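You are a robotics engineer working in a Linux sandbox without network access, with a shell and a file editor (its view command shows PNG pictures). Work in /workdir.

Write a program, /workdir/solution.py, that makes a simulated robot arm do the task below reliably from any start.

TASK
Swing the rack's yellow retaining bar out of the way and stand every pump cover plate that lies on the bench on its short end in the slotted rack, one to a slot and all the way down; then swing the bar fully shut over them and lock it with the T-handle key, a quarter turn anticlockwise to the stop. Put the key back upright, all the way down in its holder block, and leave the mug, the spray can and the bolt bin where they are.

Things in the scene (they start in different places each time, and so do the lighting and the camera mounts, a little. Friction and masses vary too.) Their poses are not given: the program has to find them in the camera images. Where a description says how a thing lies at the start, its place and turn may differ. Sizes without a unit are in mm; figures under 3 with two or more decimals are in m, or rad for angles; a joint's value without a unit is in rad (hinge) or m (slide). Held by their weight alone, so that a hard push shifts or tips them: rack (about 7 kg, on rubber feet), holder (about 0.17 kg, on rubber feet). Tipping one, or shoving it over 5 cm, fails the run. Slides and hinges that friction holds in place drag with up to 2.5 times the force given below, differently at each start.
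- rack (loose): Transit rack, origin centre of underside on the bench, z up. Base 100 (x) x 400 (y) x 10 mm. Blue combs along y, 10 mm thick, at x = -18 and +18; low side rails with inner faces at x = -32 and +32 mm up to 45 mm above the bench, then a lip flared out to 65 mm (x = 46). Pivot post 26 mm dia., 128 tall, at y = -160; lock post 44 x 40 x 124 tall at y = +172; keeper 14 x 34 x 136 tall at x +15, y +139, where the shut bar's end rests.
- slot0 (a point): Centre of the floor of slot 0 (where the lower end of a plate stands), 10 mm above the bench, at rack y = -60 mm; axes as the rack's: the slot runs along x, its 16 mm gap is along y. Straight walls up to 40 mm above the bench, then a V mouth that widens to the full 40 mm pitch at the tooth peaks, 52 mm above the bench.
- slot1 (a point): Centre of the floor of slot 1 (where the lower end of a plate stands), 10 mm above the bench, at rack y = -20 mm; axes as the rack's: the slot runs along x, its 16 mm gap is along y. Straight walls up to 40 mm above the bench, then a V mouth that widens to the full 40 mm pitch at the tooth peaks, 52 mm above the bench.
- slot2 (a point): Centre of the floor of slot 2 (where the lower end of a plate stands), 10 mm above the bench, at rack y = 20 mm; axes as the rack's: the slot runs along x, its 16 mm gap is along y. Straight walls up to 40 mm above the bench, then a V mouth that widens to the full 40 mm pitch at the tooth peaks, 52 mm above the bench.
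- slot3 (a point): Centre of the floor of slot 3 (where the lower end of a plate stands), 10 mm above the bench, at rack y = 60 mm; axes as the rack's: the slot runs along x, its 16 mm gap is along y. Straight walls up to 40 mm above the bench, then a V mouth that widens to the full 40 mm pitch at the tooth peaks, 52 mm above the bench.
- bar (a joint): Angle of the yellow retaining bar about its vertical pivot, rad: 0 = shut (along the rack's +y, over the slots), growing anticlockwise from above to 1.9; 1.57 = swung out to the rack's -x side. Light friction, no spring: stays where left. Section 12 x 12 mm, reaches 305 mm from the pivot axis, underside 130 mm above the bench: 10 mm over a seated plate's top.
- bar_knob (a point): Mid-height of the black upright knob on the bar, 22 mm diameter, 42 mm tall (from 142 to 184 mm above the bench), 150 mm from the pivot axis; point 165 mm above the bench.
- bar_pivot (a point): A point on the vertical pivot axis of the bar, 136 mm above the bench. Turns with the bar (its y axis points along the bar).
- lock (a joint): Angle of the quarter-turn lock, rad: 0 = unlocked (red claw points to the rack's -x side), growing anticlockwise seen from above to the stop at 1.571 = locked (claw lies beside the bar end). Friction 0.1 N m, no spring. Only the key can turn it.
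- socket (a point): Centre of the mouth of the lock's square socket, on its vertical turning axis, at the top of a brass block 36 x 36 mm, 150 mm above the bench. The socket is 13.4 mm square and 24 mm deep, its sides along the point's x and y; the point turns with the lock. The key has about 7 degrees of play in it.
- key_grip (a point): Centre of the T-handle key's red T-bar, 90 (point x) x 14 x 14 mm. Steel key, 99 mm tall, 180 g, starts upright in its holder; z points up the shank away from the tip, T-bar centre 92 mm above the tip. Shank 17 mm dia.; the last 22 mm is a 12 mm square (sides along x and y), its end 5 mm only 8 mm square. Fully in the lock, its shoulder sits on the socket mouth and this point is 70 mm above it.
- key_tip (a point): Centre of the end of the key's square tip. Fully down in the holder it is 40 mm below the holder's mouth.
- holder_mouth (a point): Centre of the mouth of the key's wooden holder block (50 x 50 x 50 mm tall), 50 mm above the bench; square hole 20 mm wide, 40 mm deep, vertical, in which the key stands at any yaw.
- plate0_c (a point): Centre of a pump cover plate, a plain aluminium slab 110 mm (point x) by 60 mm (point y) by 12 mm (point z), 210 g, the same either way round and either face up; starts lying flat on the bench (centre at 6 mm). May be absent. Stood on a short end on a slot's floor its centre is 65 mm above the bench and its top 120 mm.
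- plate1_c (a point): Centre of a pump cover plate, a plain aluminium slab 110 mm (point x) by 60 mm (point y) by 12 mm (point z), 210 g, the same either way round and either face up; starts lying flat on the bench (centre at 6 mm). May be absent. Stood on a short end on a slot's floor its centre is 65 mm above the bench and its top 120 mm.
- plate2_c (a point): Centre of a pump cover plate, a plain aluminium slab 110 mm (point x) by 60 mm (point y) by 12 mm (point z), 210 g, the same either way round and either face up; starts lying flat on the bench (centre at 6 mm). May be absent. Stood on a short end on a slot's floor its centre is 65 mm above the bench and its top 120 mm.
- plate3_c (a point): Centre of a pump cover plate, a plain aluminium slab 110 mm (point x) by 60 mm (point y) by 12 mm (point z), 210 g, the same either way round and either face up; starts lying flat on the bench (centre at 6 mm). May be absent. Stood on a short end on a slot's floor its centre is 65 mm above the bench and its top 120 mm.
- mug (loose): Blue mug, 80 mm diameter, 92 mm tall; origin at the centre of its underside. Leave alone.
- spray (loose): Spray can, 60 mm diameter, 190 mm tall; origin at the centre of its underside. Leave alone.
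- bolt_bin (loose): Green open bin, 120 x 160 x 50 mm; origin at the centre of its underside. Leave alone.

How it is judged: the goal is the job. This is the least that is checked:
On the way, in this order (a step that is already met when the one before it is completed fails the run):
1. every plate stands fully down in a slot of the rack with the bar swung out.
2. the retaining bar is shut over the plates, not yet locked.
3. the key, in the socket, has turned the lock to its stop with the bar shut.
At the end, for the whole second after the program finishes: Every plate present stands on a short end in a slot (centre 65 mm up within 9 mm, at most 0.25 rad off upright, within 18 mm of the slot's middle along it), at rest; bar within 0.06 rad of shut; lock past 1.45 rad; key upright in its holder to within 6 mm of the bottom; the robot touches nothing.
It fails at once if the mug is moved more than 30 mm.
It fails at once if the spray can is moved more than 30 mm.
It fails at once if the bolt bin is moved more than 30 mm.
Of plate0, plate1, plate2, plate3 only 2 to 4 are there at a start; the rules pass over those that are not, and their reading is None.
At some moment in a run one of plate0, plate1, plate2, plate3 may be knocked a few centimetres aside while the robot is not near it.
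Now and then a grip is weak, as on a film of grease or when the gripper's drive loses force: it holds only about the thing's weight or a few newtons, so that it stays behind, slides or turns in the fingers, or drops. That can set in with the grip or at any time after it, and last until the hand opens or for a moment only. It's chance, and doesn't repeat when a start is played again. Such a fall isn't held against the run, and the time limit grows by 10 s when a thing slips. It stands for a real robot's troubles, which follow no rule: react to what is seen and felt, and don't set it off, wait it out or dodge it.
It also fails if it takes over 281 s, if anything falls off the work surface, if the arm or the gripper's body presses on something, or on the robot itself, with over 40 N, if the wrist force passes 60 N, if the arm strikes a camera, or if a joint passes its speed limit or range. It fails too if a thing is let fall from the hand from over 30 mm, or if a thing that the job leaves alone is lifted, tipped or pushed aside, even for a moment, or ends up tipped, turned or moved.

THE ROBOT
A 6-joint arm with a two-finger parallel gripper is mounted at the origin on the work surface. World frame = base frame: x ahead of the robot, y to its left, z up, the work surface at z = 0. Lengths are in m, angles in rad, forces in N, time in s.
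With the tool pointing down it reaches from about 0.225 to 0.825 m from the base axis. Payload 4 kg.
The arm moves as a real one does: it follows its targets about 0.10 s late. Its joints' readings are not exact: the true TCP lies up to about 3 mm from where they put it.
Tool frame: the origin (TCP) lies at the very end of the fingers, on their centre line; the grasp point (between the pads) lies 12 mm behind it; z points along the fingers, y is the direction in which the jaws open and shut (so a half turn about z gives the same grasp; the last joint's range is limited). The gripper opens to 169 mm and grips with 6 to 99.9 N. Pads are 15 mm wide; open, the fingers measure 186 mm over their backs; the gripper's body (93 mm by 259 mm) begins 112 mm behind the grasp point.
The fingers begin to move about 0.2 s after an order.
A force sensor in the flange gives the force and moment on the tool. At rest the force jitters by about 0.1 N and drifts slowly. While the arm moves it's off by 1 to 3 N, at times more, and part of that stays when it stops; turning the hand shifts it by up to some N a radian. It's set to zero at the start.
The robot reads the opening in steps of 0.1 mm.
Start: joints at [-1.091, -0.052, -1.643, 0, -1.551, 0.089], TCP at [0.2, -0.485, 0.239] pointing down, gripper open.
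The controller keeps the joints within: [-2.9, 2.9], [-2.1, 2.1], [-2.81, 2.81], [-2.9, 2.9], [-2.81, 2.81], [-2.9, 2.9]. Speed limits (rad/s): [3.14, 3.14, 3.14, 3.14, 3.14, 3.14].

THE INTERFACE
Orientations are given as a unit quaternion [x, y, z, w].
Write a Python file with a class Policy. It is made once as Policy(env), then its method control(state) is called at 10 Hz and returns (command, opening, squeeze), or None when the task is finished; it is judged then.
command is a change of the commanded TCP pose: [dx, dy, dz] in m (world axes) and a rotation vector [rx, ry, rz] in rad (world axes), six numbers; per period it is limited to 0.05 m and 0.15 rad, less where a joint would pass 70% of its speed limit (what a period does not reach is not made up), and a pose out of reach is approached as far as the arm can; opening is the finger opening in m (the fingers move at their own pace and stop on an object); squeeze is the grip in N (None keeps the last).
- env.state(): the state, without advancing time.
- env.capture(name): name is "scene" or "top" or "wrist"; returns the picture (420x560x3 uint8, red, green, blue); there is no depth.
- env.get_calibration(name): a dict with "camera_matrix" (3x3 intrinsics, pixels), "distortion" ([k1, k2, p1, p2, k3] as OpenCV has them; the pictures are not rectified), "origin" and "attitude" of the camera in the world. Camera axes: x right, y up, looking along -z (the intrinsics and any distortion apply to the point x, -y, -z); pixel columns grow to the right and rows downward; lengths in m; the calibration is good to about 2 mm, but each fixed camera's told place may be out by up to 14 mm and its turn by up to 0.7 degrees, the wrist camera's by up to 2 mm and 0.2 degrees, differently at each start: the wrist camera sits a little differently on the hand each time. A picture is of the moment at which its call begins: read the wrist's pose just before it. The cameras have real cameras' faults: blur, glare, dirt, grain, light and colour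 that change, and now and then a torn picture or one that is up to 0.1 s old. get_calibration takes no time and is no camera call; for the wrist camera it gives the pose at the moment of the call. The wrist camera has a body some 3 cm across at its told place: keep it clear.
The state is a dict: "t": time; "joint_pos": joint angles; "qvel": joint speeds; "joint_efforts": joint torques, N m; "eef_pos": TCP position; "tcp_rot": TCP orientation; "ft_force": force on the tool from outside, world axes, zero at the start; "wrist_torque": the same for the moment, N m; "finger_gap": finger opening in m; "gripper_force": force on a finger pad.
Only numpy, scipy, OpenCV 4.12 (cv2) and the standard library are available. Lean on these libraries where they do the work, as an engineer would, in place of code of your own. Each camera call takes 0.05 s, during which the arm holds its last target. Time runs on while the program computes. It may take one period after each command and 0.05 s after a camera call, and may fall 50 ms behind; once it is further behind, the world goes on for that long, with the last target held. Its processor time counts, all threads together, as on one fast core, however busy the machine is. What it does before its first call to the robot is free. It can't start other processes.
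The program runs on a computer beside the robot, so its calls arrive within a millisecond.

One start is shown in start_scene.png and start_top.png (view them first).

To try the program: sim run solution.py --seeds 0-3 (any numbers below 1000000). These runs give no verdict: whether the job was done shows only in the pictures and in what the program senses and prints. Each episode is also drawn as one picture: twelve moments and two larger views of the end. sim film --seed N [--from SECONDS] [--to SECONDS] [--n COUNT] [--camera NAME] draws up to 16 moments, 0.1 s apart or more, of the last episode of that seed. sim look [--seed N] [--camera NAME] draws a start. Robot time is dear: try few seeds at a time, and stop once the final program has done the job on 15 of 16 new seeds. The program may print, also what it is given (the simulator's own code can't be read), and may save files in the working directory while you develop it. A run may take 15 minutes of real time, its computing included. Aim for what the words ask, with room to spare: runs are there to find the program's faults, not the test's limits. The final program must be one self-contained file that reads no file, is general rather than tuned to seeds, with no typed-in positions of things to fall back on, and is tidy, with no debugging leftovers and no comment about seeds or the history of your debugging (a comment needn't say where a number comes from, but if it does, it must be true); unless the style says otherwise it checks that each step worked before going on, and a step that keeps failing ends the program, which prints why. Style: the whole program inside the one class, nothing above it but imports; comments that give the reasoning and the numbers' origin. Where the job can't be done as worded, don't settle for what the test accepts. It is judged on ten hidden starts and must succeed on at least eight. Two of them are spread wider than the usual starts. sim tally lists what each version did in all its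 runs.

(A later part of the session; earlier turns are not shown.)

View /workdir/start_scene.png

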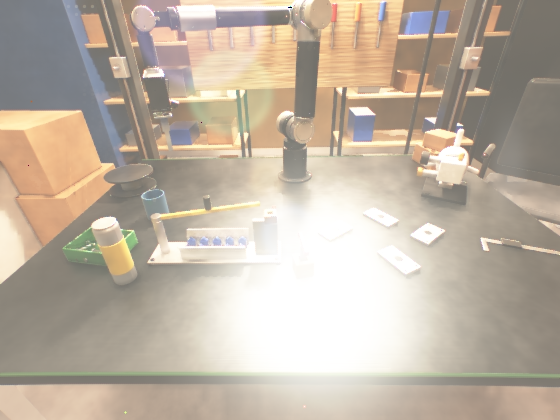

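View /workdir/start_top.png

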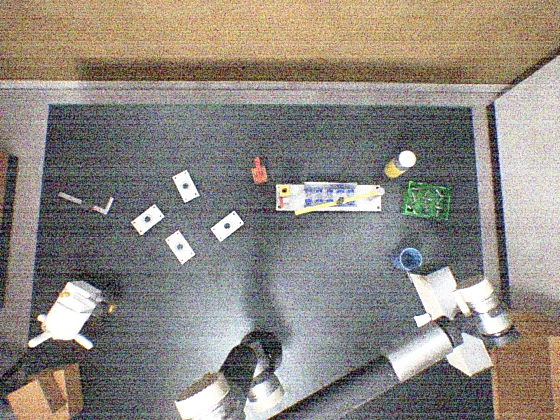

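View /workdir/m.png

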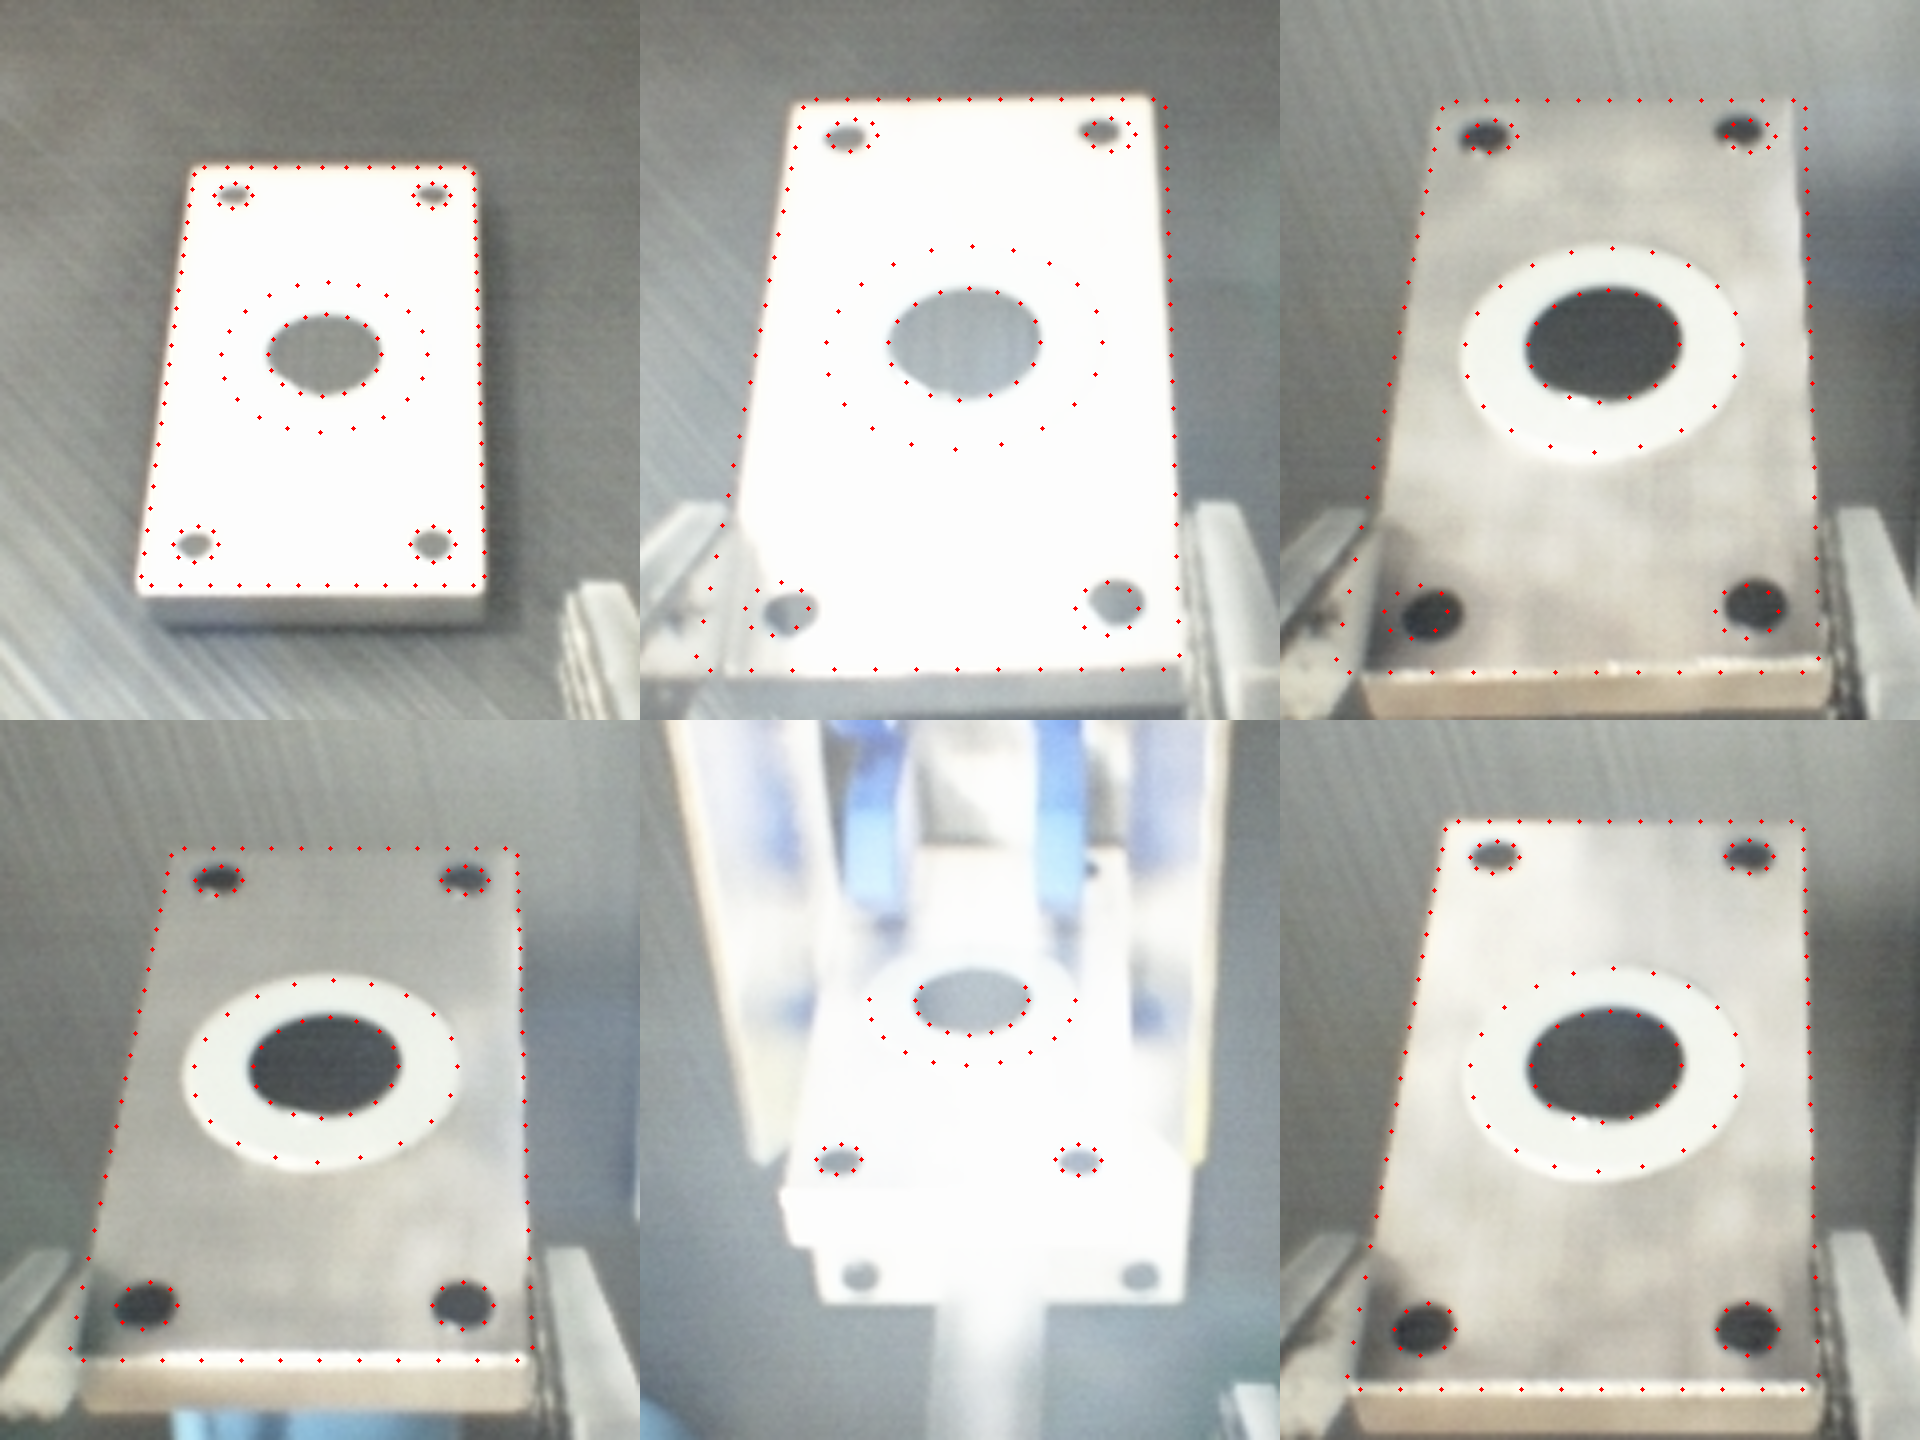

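```bash
cd /workdir; python3 - <<'E'
exec(open('ed.py').read())
between("        del self.plates[index]\n        if (yield from self.stand_in_slot","    def others",'''        del self.plates[index]
        yield from self.move([self.pose + [0, 0, 0.02, 0, 0]], speed=0.1)
        if (yield from self.check_held_plate(held)) is None:
            yield from self.move([picks[0] + [0, 0, 0.004, 0, 0]], speed=0.05, width=0.06)
            yield from self.let_go(0.08)
            self.plates.append(spot)
        elif (yield from self.stand_in_slot(held)):
            self.racked += 1
            self.say(f"plate {self.racked} stands in its slot")

''')
between("    def find_plate_again","    def tilted_picks",'''    def find_plate_again(self, index):
        """A plate may have been knocked aside, so each is looked at just before it is taken,
        and so are its neighbours."""
        spot = self.plates[index]
        for again in (False, True):
            if again:
                view = yield from self.look_at([*spot[:2], 0.012], self.pose[3], 0.45, ahead=0.1)
            else:
                view = yield from self.look()
            seen = self.find_plates([view], around=spot)
            if seen:
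                moved = cdist(np.array(self.plates)[:, :2], np.array(seen)[:, :2])
                pairs = {i: j for i, j in zip(*linear_sum_assignment(moved)) if moved[i, j] < 0.09}
                for i, j in pairs.items():
                    self.plates[i] = seen[j]
                if index in pairs:
                    return self.plates[index]
        self.say("the plate is not where it was")
        self.plates = []
        return None

''')
rep("from scipy.optimize import least_squares\n","from scipy.optimize import least_squares, linear_sum_assignment\nfrom scipy.spatial.distance import cdist\n")
rep('''        yield from self.release(width + 0.02)
        yield from self.move([self.backed_off(self.pose, 0.08)])
        return None''','''        yield from self.let_go(width + 0.02)
        return None''')
between("    def stand_in_slot","    def placing_pose",'''    def stand_in_slot(self, held):
        """Carry the gripped plate to the next slot, and say whether it ends up seated.

        The plate travels beside the rack and crosses its side rail only at the last, so that
        one that slips falls on the open bench. Until then it leans, so that it falls flat.
        """
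        slot_y = self.SLOTS_Y[self.racked]

        def hand_pose(x, bottom, lean=0.0):
            centre = np.r_[self.on_rack(x, slot_y), bottom + 0.055]
            return self.placing_pose(held, centre, self.rack[2] + np.pi / 2, lean)

        load = self.plate_points(held)
        for side, height in ((-0.115, 0.08), (0.115, 0.08), (-0.06, 0.08), (0.0, 0.15)):
            beside = hand_pose(side, height, lean=0.2)
            if self.route(beside, load, width=0.06) is not None:
                break
        yield from self.travel(beside, load, width=0.06)
        askew = yield from self.check_held_plate(held)
        if askew is not None:
            # The jaw axis is the rack's x: put the plate's lower end midway between the rails.
            above, home = hand_pose(-askew, 0.08), hand_pose(-askew, 0.01)
            yield from self.move([hand_pose(side / 2, height), above], speed=0.15, width=0.06)
            yield from self.move([hand_pose(-askew, 0.056)], speed=0.08, width=0.06)
            if (yield from self.seat(home[2], 0.06)) is not None or not self.holding(0.06):
                yield from self.release(0.08)
                back = self.backed_off(self.pose, 0.04)
                yield from self.move([back, np.r_[back[:2], max(back[2], 0.18), back[3:]]], speed=0.15)
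                if (yield from self.is_seated(slot_y)):
                    return True
                self.plates = []
                return False
            self.say("the plate does not go down")
            yield from self.move([above, beside], speed=0.1, width=0.06)
        yield from self.lay_down()
        return False

''')
between("    def check_held_plate","    def free_spots",'''    def check_held_plate(self, held):
        """None if the plate has slipped or is about to. Otherwise how far its free end is off
        along the jaw axis: the short pads let it sit a degree or two askew."""
        view = yield from self.look()
        if not self.holding(0.06):
            self.say("the plate has slipped out of the hand")
            return None

        def place(p, view):
            turn, slide, sideways, skew = p
            about_pads = np.eye(4)
            about_pads[:3, :3] = Rotation.from_euler("y", turn).as_matrix()
            return view.tool @ about_pads @ self.held_frame(held) @ self.frame([slide, sideways, skew])

        (turn, slide, sideways, skew), score = self.fit(
            self.held_plate_edges, [view], place, np.zeros(4), [0.05, 0.003, 0.002, 0.03])
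        if score < 0.5 or abs(turn) > 0.09 or abs(slide) > 0.006 or self.grip_is_weak():
            self.say("the plate is slipping in the hand")
            return None
        return -(sideways + 0.04 * skew)

    def is_seated(self, slot_y):
        """Measure the plate's height from the markings on its face; where glare hides them,
        feel for its top with the shut fingers, which also presses it home."""
        def place(p, view):
            upright = np.eye(4)
            upright[:3, :3] = Rotation.from_euler("xyx", [-np.pi / 2, np.pi / 2 + p[3], p[4]]).as_matrix()
            upright[:3, 3] = p[0], slot_y + p[1], 0.065 + p[2]
            return self.frame(self.rack) @ upright

        view = yield from self.look()
        found, score = self.fit(self.racked_plate_edges, [view], place, np.zeros(5),
                                [0.002, 0.001, 0.004, 0.02, 0.04])
        if score > 0.55 and np.abs(found[:3]).max() < 0.005:
            return True
        self.opening = 0.0
        yield from self.move([np.r_[self.pose[:2], 0.2, self.pose[3:]],
                              np.r_[self.on_rack(0, slot_y), 0.19, self.pose[3], 0],
                              np.r_[self.on_rack(0, slot_y), 0.17, self.pose[3], 0]], speed=0.15)
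        left = yield from self.seat(0.12, 0.0)
        yield from self.move([self.pose + [0, 0, 0.07, 0, 0]])
        if left is not None and abs(left) < 0.005:
            return True
        self.say("there is no plate seated in the slot")
        return False

    def lay_down(self):
        """Put a plate that is slipping in the hand flat on the bench, if it is still there.

        However it has swung, its free end is ahead of a steeply tilted hand. Once that end is
        on the bench, drawing the lightly gripping hand back and down lays the plate flat.
        """
        length = 0.09                   # from the pads to the free end
        hanging = np.vstack([self.plate_points([0.035 * np.sin(a), 0.035 * np.cos(a), a])
                             for a in (-0.9, -0.4, 0.1, 0.66)])
        if self.holding(0.06):
            for _, pick in self.free_spots(self.pose[:2], self.plates):
                ahead = self.heading(pick[3])
                start = np.r_[pick[:2] + 0.07 * ahead, 0.125, pick[3:]]
                poses = self.route(start, hanging, width=0.06)
                if poses is not None:
                    break
            else:
                raise self.Failed("there is no room to put a plate down")
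            yield from self.follow(poses, width=0.06)
        if self.holding(0.06):
            self.squeeze = 6.0
            yield from self.touch_down(0.115, speed=0.02)
            rise = np.arcsin(np.clip((self.pose[2] - 0.012) / length, 0, 1))
            foot = self.pose[:2] + length * np.cos(rise) * ahead
            yield from self.move([np.r_[foot - length * np.cos(a) * ahead, 0.012 + length * np.sin(a), pick[3:]]
                                  for a in np.linspace(rise, 0, 8)], speed=0.06, width=0.06)
        yield from self.let_go(0.08)
        self.plates = []                # it may lie anywhere near, even on another: survey

''')
between("    def shift_a_plate","    # ------------------------------------------------------------------ the key",'''    def shift_a_plate(self):
        """Put a plate that the tilted hand cannot get at where it can."""
        # (along the plate, turn of the jaws, width gripped), the best balanced first
        holds = ((0, 0, 0.06), (0.015, 0, 0.06), (-0.015, 0, 0.06), (0, np.pi / 2, 0.11),
                 (0.035, 0, 0.06), (-0.035, 0, 0.06))
        for index, spot in enumerate(self.plates):
            grip = self.upright_pick(spot, holds, self.others(index))
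            if grip is not None:
                break
        else:
            raise self.Failed("no plate can be gripped where it lies")
        self.opening = 0.169
        yield from self.look_at([*spot[:2], 0.012], grip[0][3], 0.36, ahead=0.08, picture=False)
        spot = yield from self.find_plate_again(index)
        grip = None if spot is None else self.upright_pick(spot, holds, self.others(index))
        if grip is not None:
            self.say("moving a plate that cannot be taken as it lies")
            del self.plates[index]
            target = yield from self.shift(spot, *grip, halves=(0, np.pi))
            self.plates = [] if target is None else self.plates + [target]

    def upright_pick(self, spot, holds, plates):
        """(pose, width) of the first hold that is clear for a hand from above, or None. Beside
        the rack's posts the hand may have to lean a little."""
        boxes = self.obstacles(plates)
        for tilt, (along, turn, width) in itertools.product((0.0, 0.45, -0.45), holds):
            xy = spot[:2] + along * self.heading(spot[2])
            yaws = self.windings(spot[2] + turn, xy, period=np.pi)
            for yaw in sorted(yaws, key=lambda yaw: abs(yaw - np.arctan2(xy[1], xy[0]))):
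                pick = np.r_[xy, 0.001 + self.PAD_HALF_WIDTH * abs(np.sin(tilt)), yaw, tilt]
                if self.allowed(np.array([pick, pick + [0, 0, 0.05, 0, 0]]), boxes, width + 0.02):
                    return pick, width
        return None

    def shift(self, spot, pick, width, halves):
        """Move a flat thing low over the bench to a free spot, which it may lie on either way
        round if `halves` says so. Returns that spot, or None if the thing was lost."""
        offset = np.linalg.inv(self.frame(spot)) @ self.frame(pick[[0, 1, 3]])
        boxes = self.obstacles(self.plates)
        for target, _ in self.free_spots(spot[:2], self.plates):
            frames = [self.frame(target + [0, 0, half]) @ offset for half in halves]
            puts = [np.r_[frame[:2, 3], pick[2], yaw, pick[4]] for frame in frames
                    for yaw in self.windings(np.arctan2(frame[1, 0], frame[0, 0]), frame[:2, 3])]
            puts = [put for put in puts if self.allowed(put[None], boxes, width + 0.02)]
            if puts:
                break
        else:
            raise self.Failed("there is no free spot on the bench")
        put = min(puts, key=lambda put: abs(put[3] - pick[3]))
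        self.opening = width + 0.02
        lift = np.array([0, 0, 0.035, 0, 0])
        yield from self.travel(pick + lift)
        yield from self.move([pick + [0, 0, 0.004, 0, 0]], speed=0.12)
        if (yield from self.touch_down(0.011)) is not None and (yield from self.grip(width)):
            put[2] = self.pose[2] + 0.002
            flat = self.apply(self.frame(spot, 0.006), self.box_points((-0.055, 0.055), (-0.04, 0.04), (0, 0), 0.02))
            load = self.rotation(pick).inv().apply(flat - pick[:3])
            yield from self.move([self.pose + lift], speed=0.15)
            yield from self.travel(put + lift, load, width=width)
            yield from self.move([put], speed=0.08, width=width)
        kept = self.holding(width)
        if not kept:
            self.say("it has slipped out of the hand")
        yield from self.let_go(width + 0.02)
        return target if kept else None

''')
# key
between("    def lock_bar","    def find_key",'''    def lock_bar(self):
        """Each round starts by seeing where the key is and how the lock stands, so the same
        steps carry on after a slip and confirm the end."""
        where = "holder"
        for _ in range(8):
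            where, proud = yield from self.find_key(where)
            if where == "bench":
                where = yield from self.stand_key_up()
                continue
            if where == "holder":
                socket, angle = yield from self.measure_lock()
                self.say(f"lock at {angle:.2f} rad")
                locked = angle > 1.52
                if locked and not proud:
                    return
            if not (yield from self.grip_key(where, proud)):
                continue
            grip_z = self.pose[2] - self.TBAR_TOP[where] - proud    # the TCP against the T-bar
            if where == "holder" and not locked:
                if (yield from self.carry_key(socket, 0.15, grip_z)):
                    where = "socket"
            if where == "socket":
                if (yield from self.seat(self.TBAR_TOP["socket"] + grip_z, 0.014)) is not None:
                    yield from self.turn_key()
                if (yield from self.carry_key(self.holder, 0.05, grip_z)):
                    where = "holder"
            if where == "holder":
                yield from self.put_key_home(self.TBAR_TOP["holder"] + grip_z, 0.014)
            yield from self.let_go(0.04)
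        raise self.Failed("the bar could not be locked and the key put back")

''')
between("    def carry_key","    def turn_key",'''    def carry_key(self, spot, mouth, grip_z):
        """Draw the key straight out and bring its tip to just above the mouth at `spot`. Says
        whether it got there; if the grip goes weak while the tip is in, it is put back down."""
        hang = 0.099 + grip_z           # from the TCP down to the tip
        start = self.pose
        yield from self.move([start + [0, 0, 0.012, 0, 0]], speed=0.08, width=0.014)
        if self.holding(0.014) and not self.grip_is_weak():
            middle = np.arctan2(spot[1], spot[0]) - 0.5     # leaves joint 6 room for the turn
            yaw = min(self.windings(spot[2], spot[:2], np.pi / 2), key=lambda a: abs(a - middle))
            goal = np.r_[spot[:2], mouth + hang + 0.008, yaw, 0]
            load = np.array([[0, 0, z] for z in np.linspace(0, hang, 8)]
                            + [[x, 0, 0] for x in np.linspace(-0.045, 0.045, 6)])
            yield from self.move([start + [0, 0, 0.06, 0, 0]], speed=0.2, width=0.014)
            yield from self.travel(goal + [0, 0, 0.015, 0, 0], load, width=0.014, with_key=False)
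            yield from self.move([goal], speed=0.08, width=0.014)
            if self.holding(0.014):
                return True
        else:
            yield from self.move([start + [0, 0, 0.002, 0, 0]], speed=0.05, width=0.014)
        self.say("the key has slipped")
        return False

    def put_key_home(self, home_z, width):
        """Seat the key in its holder. With its tip well inside it can be let go even if it is
        not quite down: the next round sees that and presses it home."""
        yield from self.seat(home_z, width)
        if self.holding(width) and self.pose[2] > home_z + 0.025:
            raise self.Failed("the key does not go into its holder")

''')
between("    def stand_key_up","    # ------------------------------------------------------------------ grip and touch",'''    def stand_key_up(self):
        """Take a fallen key by the ends of its T-bar and stand it up in its holder, as a plate
        is in its slot. Returns where it should be afterwards."""
        self.opening = 0.169
        yaw = self.nearest_yaw(self.key[2], self.key[:2], np.pi)
        view = yield from self.look_at([*self.key[:2], 0.015], yaw, 0.42, ahead=0.05)
        seen = self.find_tbars([view], "bench", around=self.key)
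        if not seen:
            return "bench"
        self.key = seen[0]

        def contrast(heading):
            """The shank lies on the side where a strip stands out from the bench beside it."""
            strips = np.array([self.box_points((0.015, 0.065), (y, y), (0, 0), 0.003)
                               for y in np.linspace(-0.016, 0.016, 17)])
            grey = self.sample(view, self.GREY, self.apply(self.frame([*self.key[:2], heading], 0.01), strips))
            return np.abs(np.diff(np.median(grey, axis=1))).sum()

        heading = max((self.key[2] + np.pi / 2, self.key[2] - np.pi / 2), key=contrast)
        ahead = self.heading(heading)
        boxes = self.obstacles([], with_key=False)
        picks = self.usable_picks(self.key[:2] + 0.004 * ahead, heading, 0.11, boxes)
        if not picks:
            middle = np.r_[self.key[:2] + 0.039 * ahead, heading]
            grip = self.upright_pick(middle, ((-0.012, 0, 0.017), (0.01, 0, 0.017)), [])
            if grip is None:
                raise self.Failed("the fallen key cannot be gripped where it lies")
            yield from self.shift(middle, *grip, halves=(0,))
            return "bench"
        self.opening = 0.11
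        yield from self.travel(self.backed_off(picks[0], 0.08))
        held = yield from self.pick_tilted(picks[0], 0.09, 0.088, 0.008)    # its tip
        if held is None:
            return "bench"
        yield from self.move([self.pose + [0, 0, 0.03, 0, 0]], speed=0.1)
        load = np.linspace([0, 0, 0], [held[0], 0, held[1]], 8)
        for yaw in sorted(self.windings(self.holder[2], self.holder[:2], np.pi / 4),
                          key=lambda yaw: abs(yaw - self.pose[3])):
            home = self.placing_pose(held, np.r_[self.holder[:2], 0.01], yaw)
            poses = self.route(home + [0, 0, 0.065, 0, 0], load, width=0.09, with_key=False)
            if poses is not None and self.allowed(np.array([home, self.backed_off(home, 0.04)]), boxes, 0.11):
                break
        else:
            raise self.Failed("the holder cannot be reached with a tilted hand")
        yield from self.follow(poses, width=0.09)
        yield from self.move([home + [0, 0, 0.046, 0, 0]], speed=0.08, width=0.09)
        yield from self.put_key_home(home[2], 0.09)
        yield from self.let_go(0.11)
        return "holder"

''')
between("    def find_key","    def measure_lock",'''    def find_key(self, likely):
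        """Where the key is, and how far it stands proud of being fully down there."""
        spots = {"holder": self.holder, "socket": np.r_[self.on_rack(0, self.LOCK_Y), self.rack[2]]}
        places = sorted(self.TBAR_TOP, key=lambda where: where != likely)
        for again, where in itertools.product((False, True), places):
            top = self.TBAR_TOP[where]
            if where == "bench":
                keys = self.find_tbars((yield from self.survey(again)), where)
                keys = [key for key in keys if again or self.clearance(
                    np.r_[key[:2], 0], [[*spot, 0.03, 0.03, 1] for spot in spots.values()]) > 0]
                if keys:
                    self.key = keys[0]
                    self.say("the key lies on the bench")
                    return where, 0.0
                continue
            self.opening = 0.1
            spot = spots[where]
            yaw = self.nearest_yaw(spot[2], spot[:2], np.pi)
            view = yield from self.look_at([*spot[:2], top], yaw, 0.29, tilt=-0.25 if again else 0.0)
            for seen in self.find_tbars([view], where, around=spot):
                found, score = self.fit(
                    self.tbar_edges, [view], lambda p, view: self.frame(p, top + p[3]),
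                    np.r_[seen, 0], [0.01, 0.01, 0.1, 0.02])
                if score > 0.6 and np.linalg.norm(found[:2] - spot[:2]) < 0.03 and -0.015 < found[3] < 0.03:
                    self.key = found[:3]
                    # The T-bar's size in the picture gives its height to a few mm only.
                    return where, found[3] if found[3] > 0.008 else 0.0
        raise self.Failed("the key is lost")

''')
rep('def grip_key(self, where, height):','def grip_key(self, where, proud):')
rep('self.TBAR_TOP[where] + height','self.TBAR_TOP[where] + proud')
rep('''    def grip(self, width''','''    def grip_is_weak(self):
        return self.state["gripper_force"] < 0.7 * self.squeeze

    def grip(self, width''')
rep('''    def wait_for_fingers''','''    def let_go(self, opening):
        yield from self.release(opening)
        yield from self.move([self.backed_off(self.pose, 0.04)])

    def wait_for_fingers''')
rep('''        until the thing drops in.
''','''        until the thing drops in. Returns how far above home_z it ended, or None if it was
        lost or would not go in.
''')
rep('''            if not self.holding(width):
                return False
            tcp''','''            if not self.holding(width):
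                return None
            tcp''')
rep('''tcp[2] + 0.0003, self.pose[3:]])
                return True''','''tcp[2] + 0.0003, self.pose[3:]])
                return left''')
rep('''+ sag, self.pose[3:]])
        return False''','''+ sag, self.pose[3:]])
        return None''')
rep('''        poses = self.route(goal, load, width, with_key)
        if poses is None:''','''        if width is not None and not self.holding(width):
            return
        poses = self.route(goal, load, width, with_key)
        if poses is None:''')
rep('''    def held_frame(held, sideways=0.0):''','''    def held_frame(held):''')
rep("[0, -1, 0, sideways]","[0, -1, 0, 0]")
rep("        legs = np.diff(corners, axis=0)\n","")
rep("def obstacles(self, plates, with_key=True, slots=True):","def obstacles(self, plates, with_key=True):")
rep('''        if slots:
            parts += ''','''        parts += ''')
# either-polarity edges
rep('''        points, tangents, normals, channels = edges[:, :3], edges[:, 3:6], edges[:, 6:9], edges[:, 9]
''','''        points, tangents, normals, (channels, either) = *np.split(edges[:, :9], 3, axis=1), edges[:, 9:].T
''')
rep('''                peak = np.argmax(fall''','''                fall = np.where(either[:, None], np.abs(fall), fall)
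                peak = np.argmax(fall''')
rep('''"""Edge points (place, tangent, normal, channel); the channel falls along the normal."""''','''"""Edge points as rows of place, tangent, normal, channel and a flag. The channel
            falls along the normal, or, with the flag set, may go either way."""''')
rep("side * sign, 0, channel]\n","side * sign, 0, channel, 0]\n")
rep("side * sign, 0, 0, channel]\n","side * sign, 0, 0, channel, 0]\n")
rep("-c, -s, 0, self.GREY]","-c, -s, 0, self.GREY, 0]")
between("        self.plate_edges = np.vstack(","        self.plate_layers",'''        either_way = np.eye(11)[10]
        rim = outline(0, 0, 0.006, 0.055, 0.03, self.GREY)
        marks = np.vstack([dark_disc(0, 0, 0.006, 0.011, 20), dark_disc(0, 0, 0.006, 0.02, 16) + either_way]
                          + [dark_disc(0.046 * i, 0.021 * j, 0.006, 0.004, 10) for i, j in corners])
        self.plate_edges = np.vstack([rim, marks])
        # Upright, a plate may be darker than the bench; in a slot, its lower end is hidden.
        self.held_plate_edges = np.vstack([rim[::2] + either_way, marks])
        self.racked_plate_edges = marks[marks[:, 0] < 0.012]
''')
rep("np.abs(misses(found)) < 1.3","np.abs(misses(found)) < 1.5")
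save()
E
cat > off2.py <<'E'
import pickle,glob,cv2,numpy as np,sys
from types import SimpleNamespace
from solution import Policy
from off import Env,mkview
from scipy.spatial.transform import Rotation as R
P=Policy(Env())
def view(v):
    w=mkview(P,dict(origin=v['origin'],attitude=R.from_matrix(v['axes']*[1,-1,-1]).as_quat(),camera_matrix=v['matrix']),dict(tcp_rot=R.from_matrix(v['tool'][:3,:3]).as_quat(),eef_pos=v['tool'][:3,3]),v['im']);return w
def drive(g):
    try:
        while True: next(g)
    except StopIteration as e: return e.value
fit=P.fit;last=[]
def f(*a):
    r=fit(*a);last.append(r);return r
P.fit=f;P.say=lambda t:None;look=P.look
if __name__=='__main__':
  for fn in sorted(glob.glob('d/r_*')):
    L,V,F,rack,me=pickle.load(open(fn,'rb'));print(fn);P.rack=rack
    for i,v in enumerate(V):
        P.look=look;w=view(v)
        def lk():
            return w;yield
        P.look=lk;P.state=dict(finger_gap=.06,gripper_force=80,t=0)
        if 'check_held' in v['who']:
            r=drive(P.check_held_plate(np.array([.0215,.0276,np.radians(38)])));print('  held',round(v['t']),r and round(r,4),last[-1][0],round(last[-1][1],2))
        if 'find_key' in v['who']:
            print('  key',[(f[3][3].round(4),round(f[2],2)) for f in F if f[0]==i and len(f[3])==4])
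        if 'is_seated' in v['who']:
            ys=[]
            for y in P.SLOTS_Y:
                g=P.is_seated(y)
                try: next(g)
                except Exception: pass
                ys.append('%.2f/%.1f'%(last[-1][1],np.abs(last[-1][0][:3]).max()*1e3))
            print('  seat',ys)
E
python3 off2.py
```

```text
d/r_341632.pkl
  held 24 0.0004 [-0.014  -0.0012 -0.0005  0.0028] 0.82
  held 28 0.0005 [-0.0046 -0.0007 -0.0006  0.003 ] 0.85
  seat ['0.94/0.8', '0.33/3.8', '0.45/7.1', '0.18/4.7']
  held 42 None [ 0.0222 -0.002  -0.0008 -0.0033] 0.49
  held 45 0.0009 [-0.0686 -0.0033 -0.0011  0.004 ] 0.89
  seat ['0.55/3.5', '0.94/0.9', '0.47/3.3', '0.45/3.0']
  held 72 0.0004 [-0.011  -0.0011 -0.0005  0.0025] 0.79
  held 75 0.0005 [ 0.001  -0.0005 -0.0006  0.0024] 0.88
  seat ['0.65/7.9', '0.55/2.4', '0.96/0.8', '0.47/4.5']
  key [(np.float64(-0.0007), np.float64(1.0))]
  key [(np.float64(-0.0023), np.float64(1.0))]
d/r_355739.pkl
  held 33 0.0011 [-0.0082 -0.0002 -0.001  -0.0033] 0.94
  held 37 0.0012 [-0.0063  0.0006 -0.001  -0.0033] 0.87
  seat ['0.92/2.9', '0.41/6.0', '0.49/14.5', '0.14/2.0']
  held 60 -0.0006 [-0.0088  0.0005  0.      0.0155] 0.82
  held 64 -0.0005 [-0.0013  0.0012 -0.0001  0.0165] 0.89
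  seat ['0.57/5.7', '0.96/1.7', '0.57/5.8', '0.41/5.0']
  key [(np.float64(-0.0008), np.float64(1.0))]
  key [(np.float64(-0.0011), np.float64(1.0))]
d/r_360074.pkl
  held 23 -0.0014 [-0.0095  0.0015  0.0008  0.0164] 0.85
  held 28 -0.0013 [-0.0024  0.002   0.0008  0.0138] 0.82
  seat ['0.94/1.8', '0.49/13.8', '0.49/11.8', '0.16/10.3']
  held 42 -0.0007 [-0.0111  0.0009  0.0005  0.0054] 0.86
  held 45 -0.0006 [-0.001   0.0013  0.0004  0.0056] 0.81
  seat ['0.49/6.1', '0.98/1.0', '0.53/13.0', '0.59/11.7']
  held 60 None [ 0.0631 -0.0019  0.0017  0.0392] 0.39
  held 61 None [ 0.0287 -0.      0.0004  0.051 ] 0.28
  held 82 0.0009 [-0.008  -0.0008 -0.0005 -0.0108] 0.92
  held 87 0.0009 [-0.0079  0.0001 -0.0004 -0.0123] 0.85
  seat ['0.53/2.3', '0.49/1.5', '0.98/1.9', '0.33/7.6']
  held 109 None [ 0.0766 -0.0013  0.0008  0.0129] 0.43
  held 110 None [ 0.0261  0.0005 -0.0005  0.0451] 0.48
  held 130 0.0006 [-0.0097  0.0002 -0.0002 -0.0083] 0.92
  held 135 0.0004 [-0.0022  0.0007 -0.0001 -0.0089] 0.83
  seat ['0.47/7.6', '0.51/1.2', '0.65/5.1', '0.82/0.2']
  key [(np.float64(-0.0034), np.float64(1.0))]
  key [(np.float64(-0.0035), np.float64(1.0))]
d/r_369032.pkl
  held 23 -0.0016 [-0.0016  0.0023  0.0002  0.0359] 0.82
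  held 27 None [-0.0834  0.0067 -0.0013  0.001 ] 0.87
  seat ['0.75/1.7', '0.47/12.0', '0.55/2.2', '0.08/0.0']
  held 41 -0.0004 [-0.0017  0.0013 -0.0004  0.021 ] 0.79
  held 44 -0.0001 [-0.0055  0.0021 -0.0007  0.0192] 0.85
  seat ['0.39/1.5', '0.78/0.6', '0.41/3.6', '0.43/5.5']
  held 57 -0.0013 [-0.0076 -0.0002  0.      0.0307] 0.73
  held 60 -0.0013 [-0.0033  0.0002 -0.      0.0337] 0.87
  held 82 0.0015 [-0.0084  0.0005 -0.0014 -0.0015] 0.94
  held 86 0.0014 [-0.0071  0.0008 -0.0014  0.0006] 0.9
  seat ['0.80/9.6', '0.41/0.5', '0.73/1.7', '0.51/2.5']
  held 102 0.0013 [-0.0064  0.0007 -0.0013  0.0011] 0.8
  held 106 0.0011 [-0.0085  0.0014 -0.0013  0.0037] 0.85
  seat ['0.69/11.4', '0.75/6.0', '0.39/2.1', '0.75/1.3']
  key [(np.float64(0.0), np.float64(1.0))]
  key [(np.float64(-0.0004), np.float64(1.0))]
d/r_379368.pkl
  held 24 0.001 [-0.0088  0.     -0.001  -0.0005] 0.95
  held 29 0.001 [-0.0073  0.0006 -0.001   0.0002] 0.9
  seat ['1.00/2.2', '0.61/5.5', '0.51/1.7', '0.20/1.8']
  held 75 -0.0016 [ 0.0409 -0.0016  0.0003  0.033 ] 0.54
  held 76 None [ 0.0142  0.0001 -0.     -0.0386] 0.46
  held 90 -0.0004 [-0.0113  0.0005 -0.0003  0.0168] 0.95
  held 95 -0.0004 [-0.0089  0.0013 -0.0003  0.0175] 0.87
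  seat ['0.45/1.5', '1.00/1.0', '0.49/2.1', '0.37/6.0']
  held 109 -0.0006 [-0.009   0.0011 -0.0001  0.0161] 0.91
  held 113 -0.0004 [-0.0043  0.0017 -0.0003  0.0178] 0.89
  seat ['0.71/6.4', '0.61/7.4', '0.94/1.8', '0.51/7.1']
  key [(np.float64(-0.0001), np.float64(1.0))]
  key [(np.float64(0.0006), np.float64(1.0))]
```

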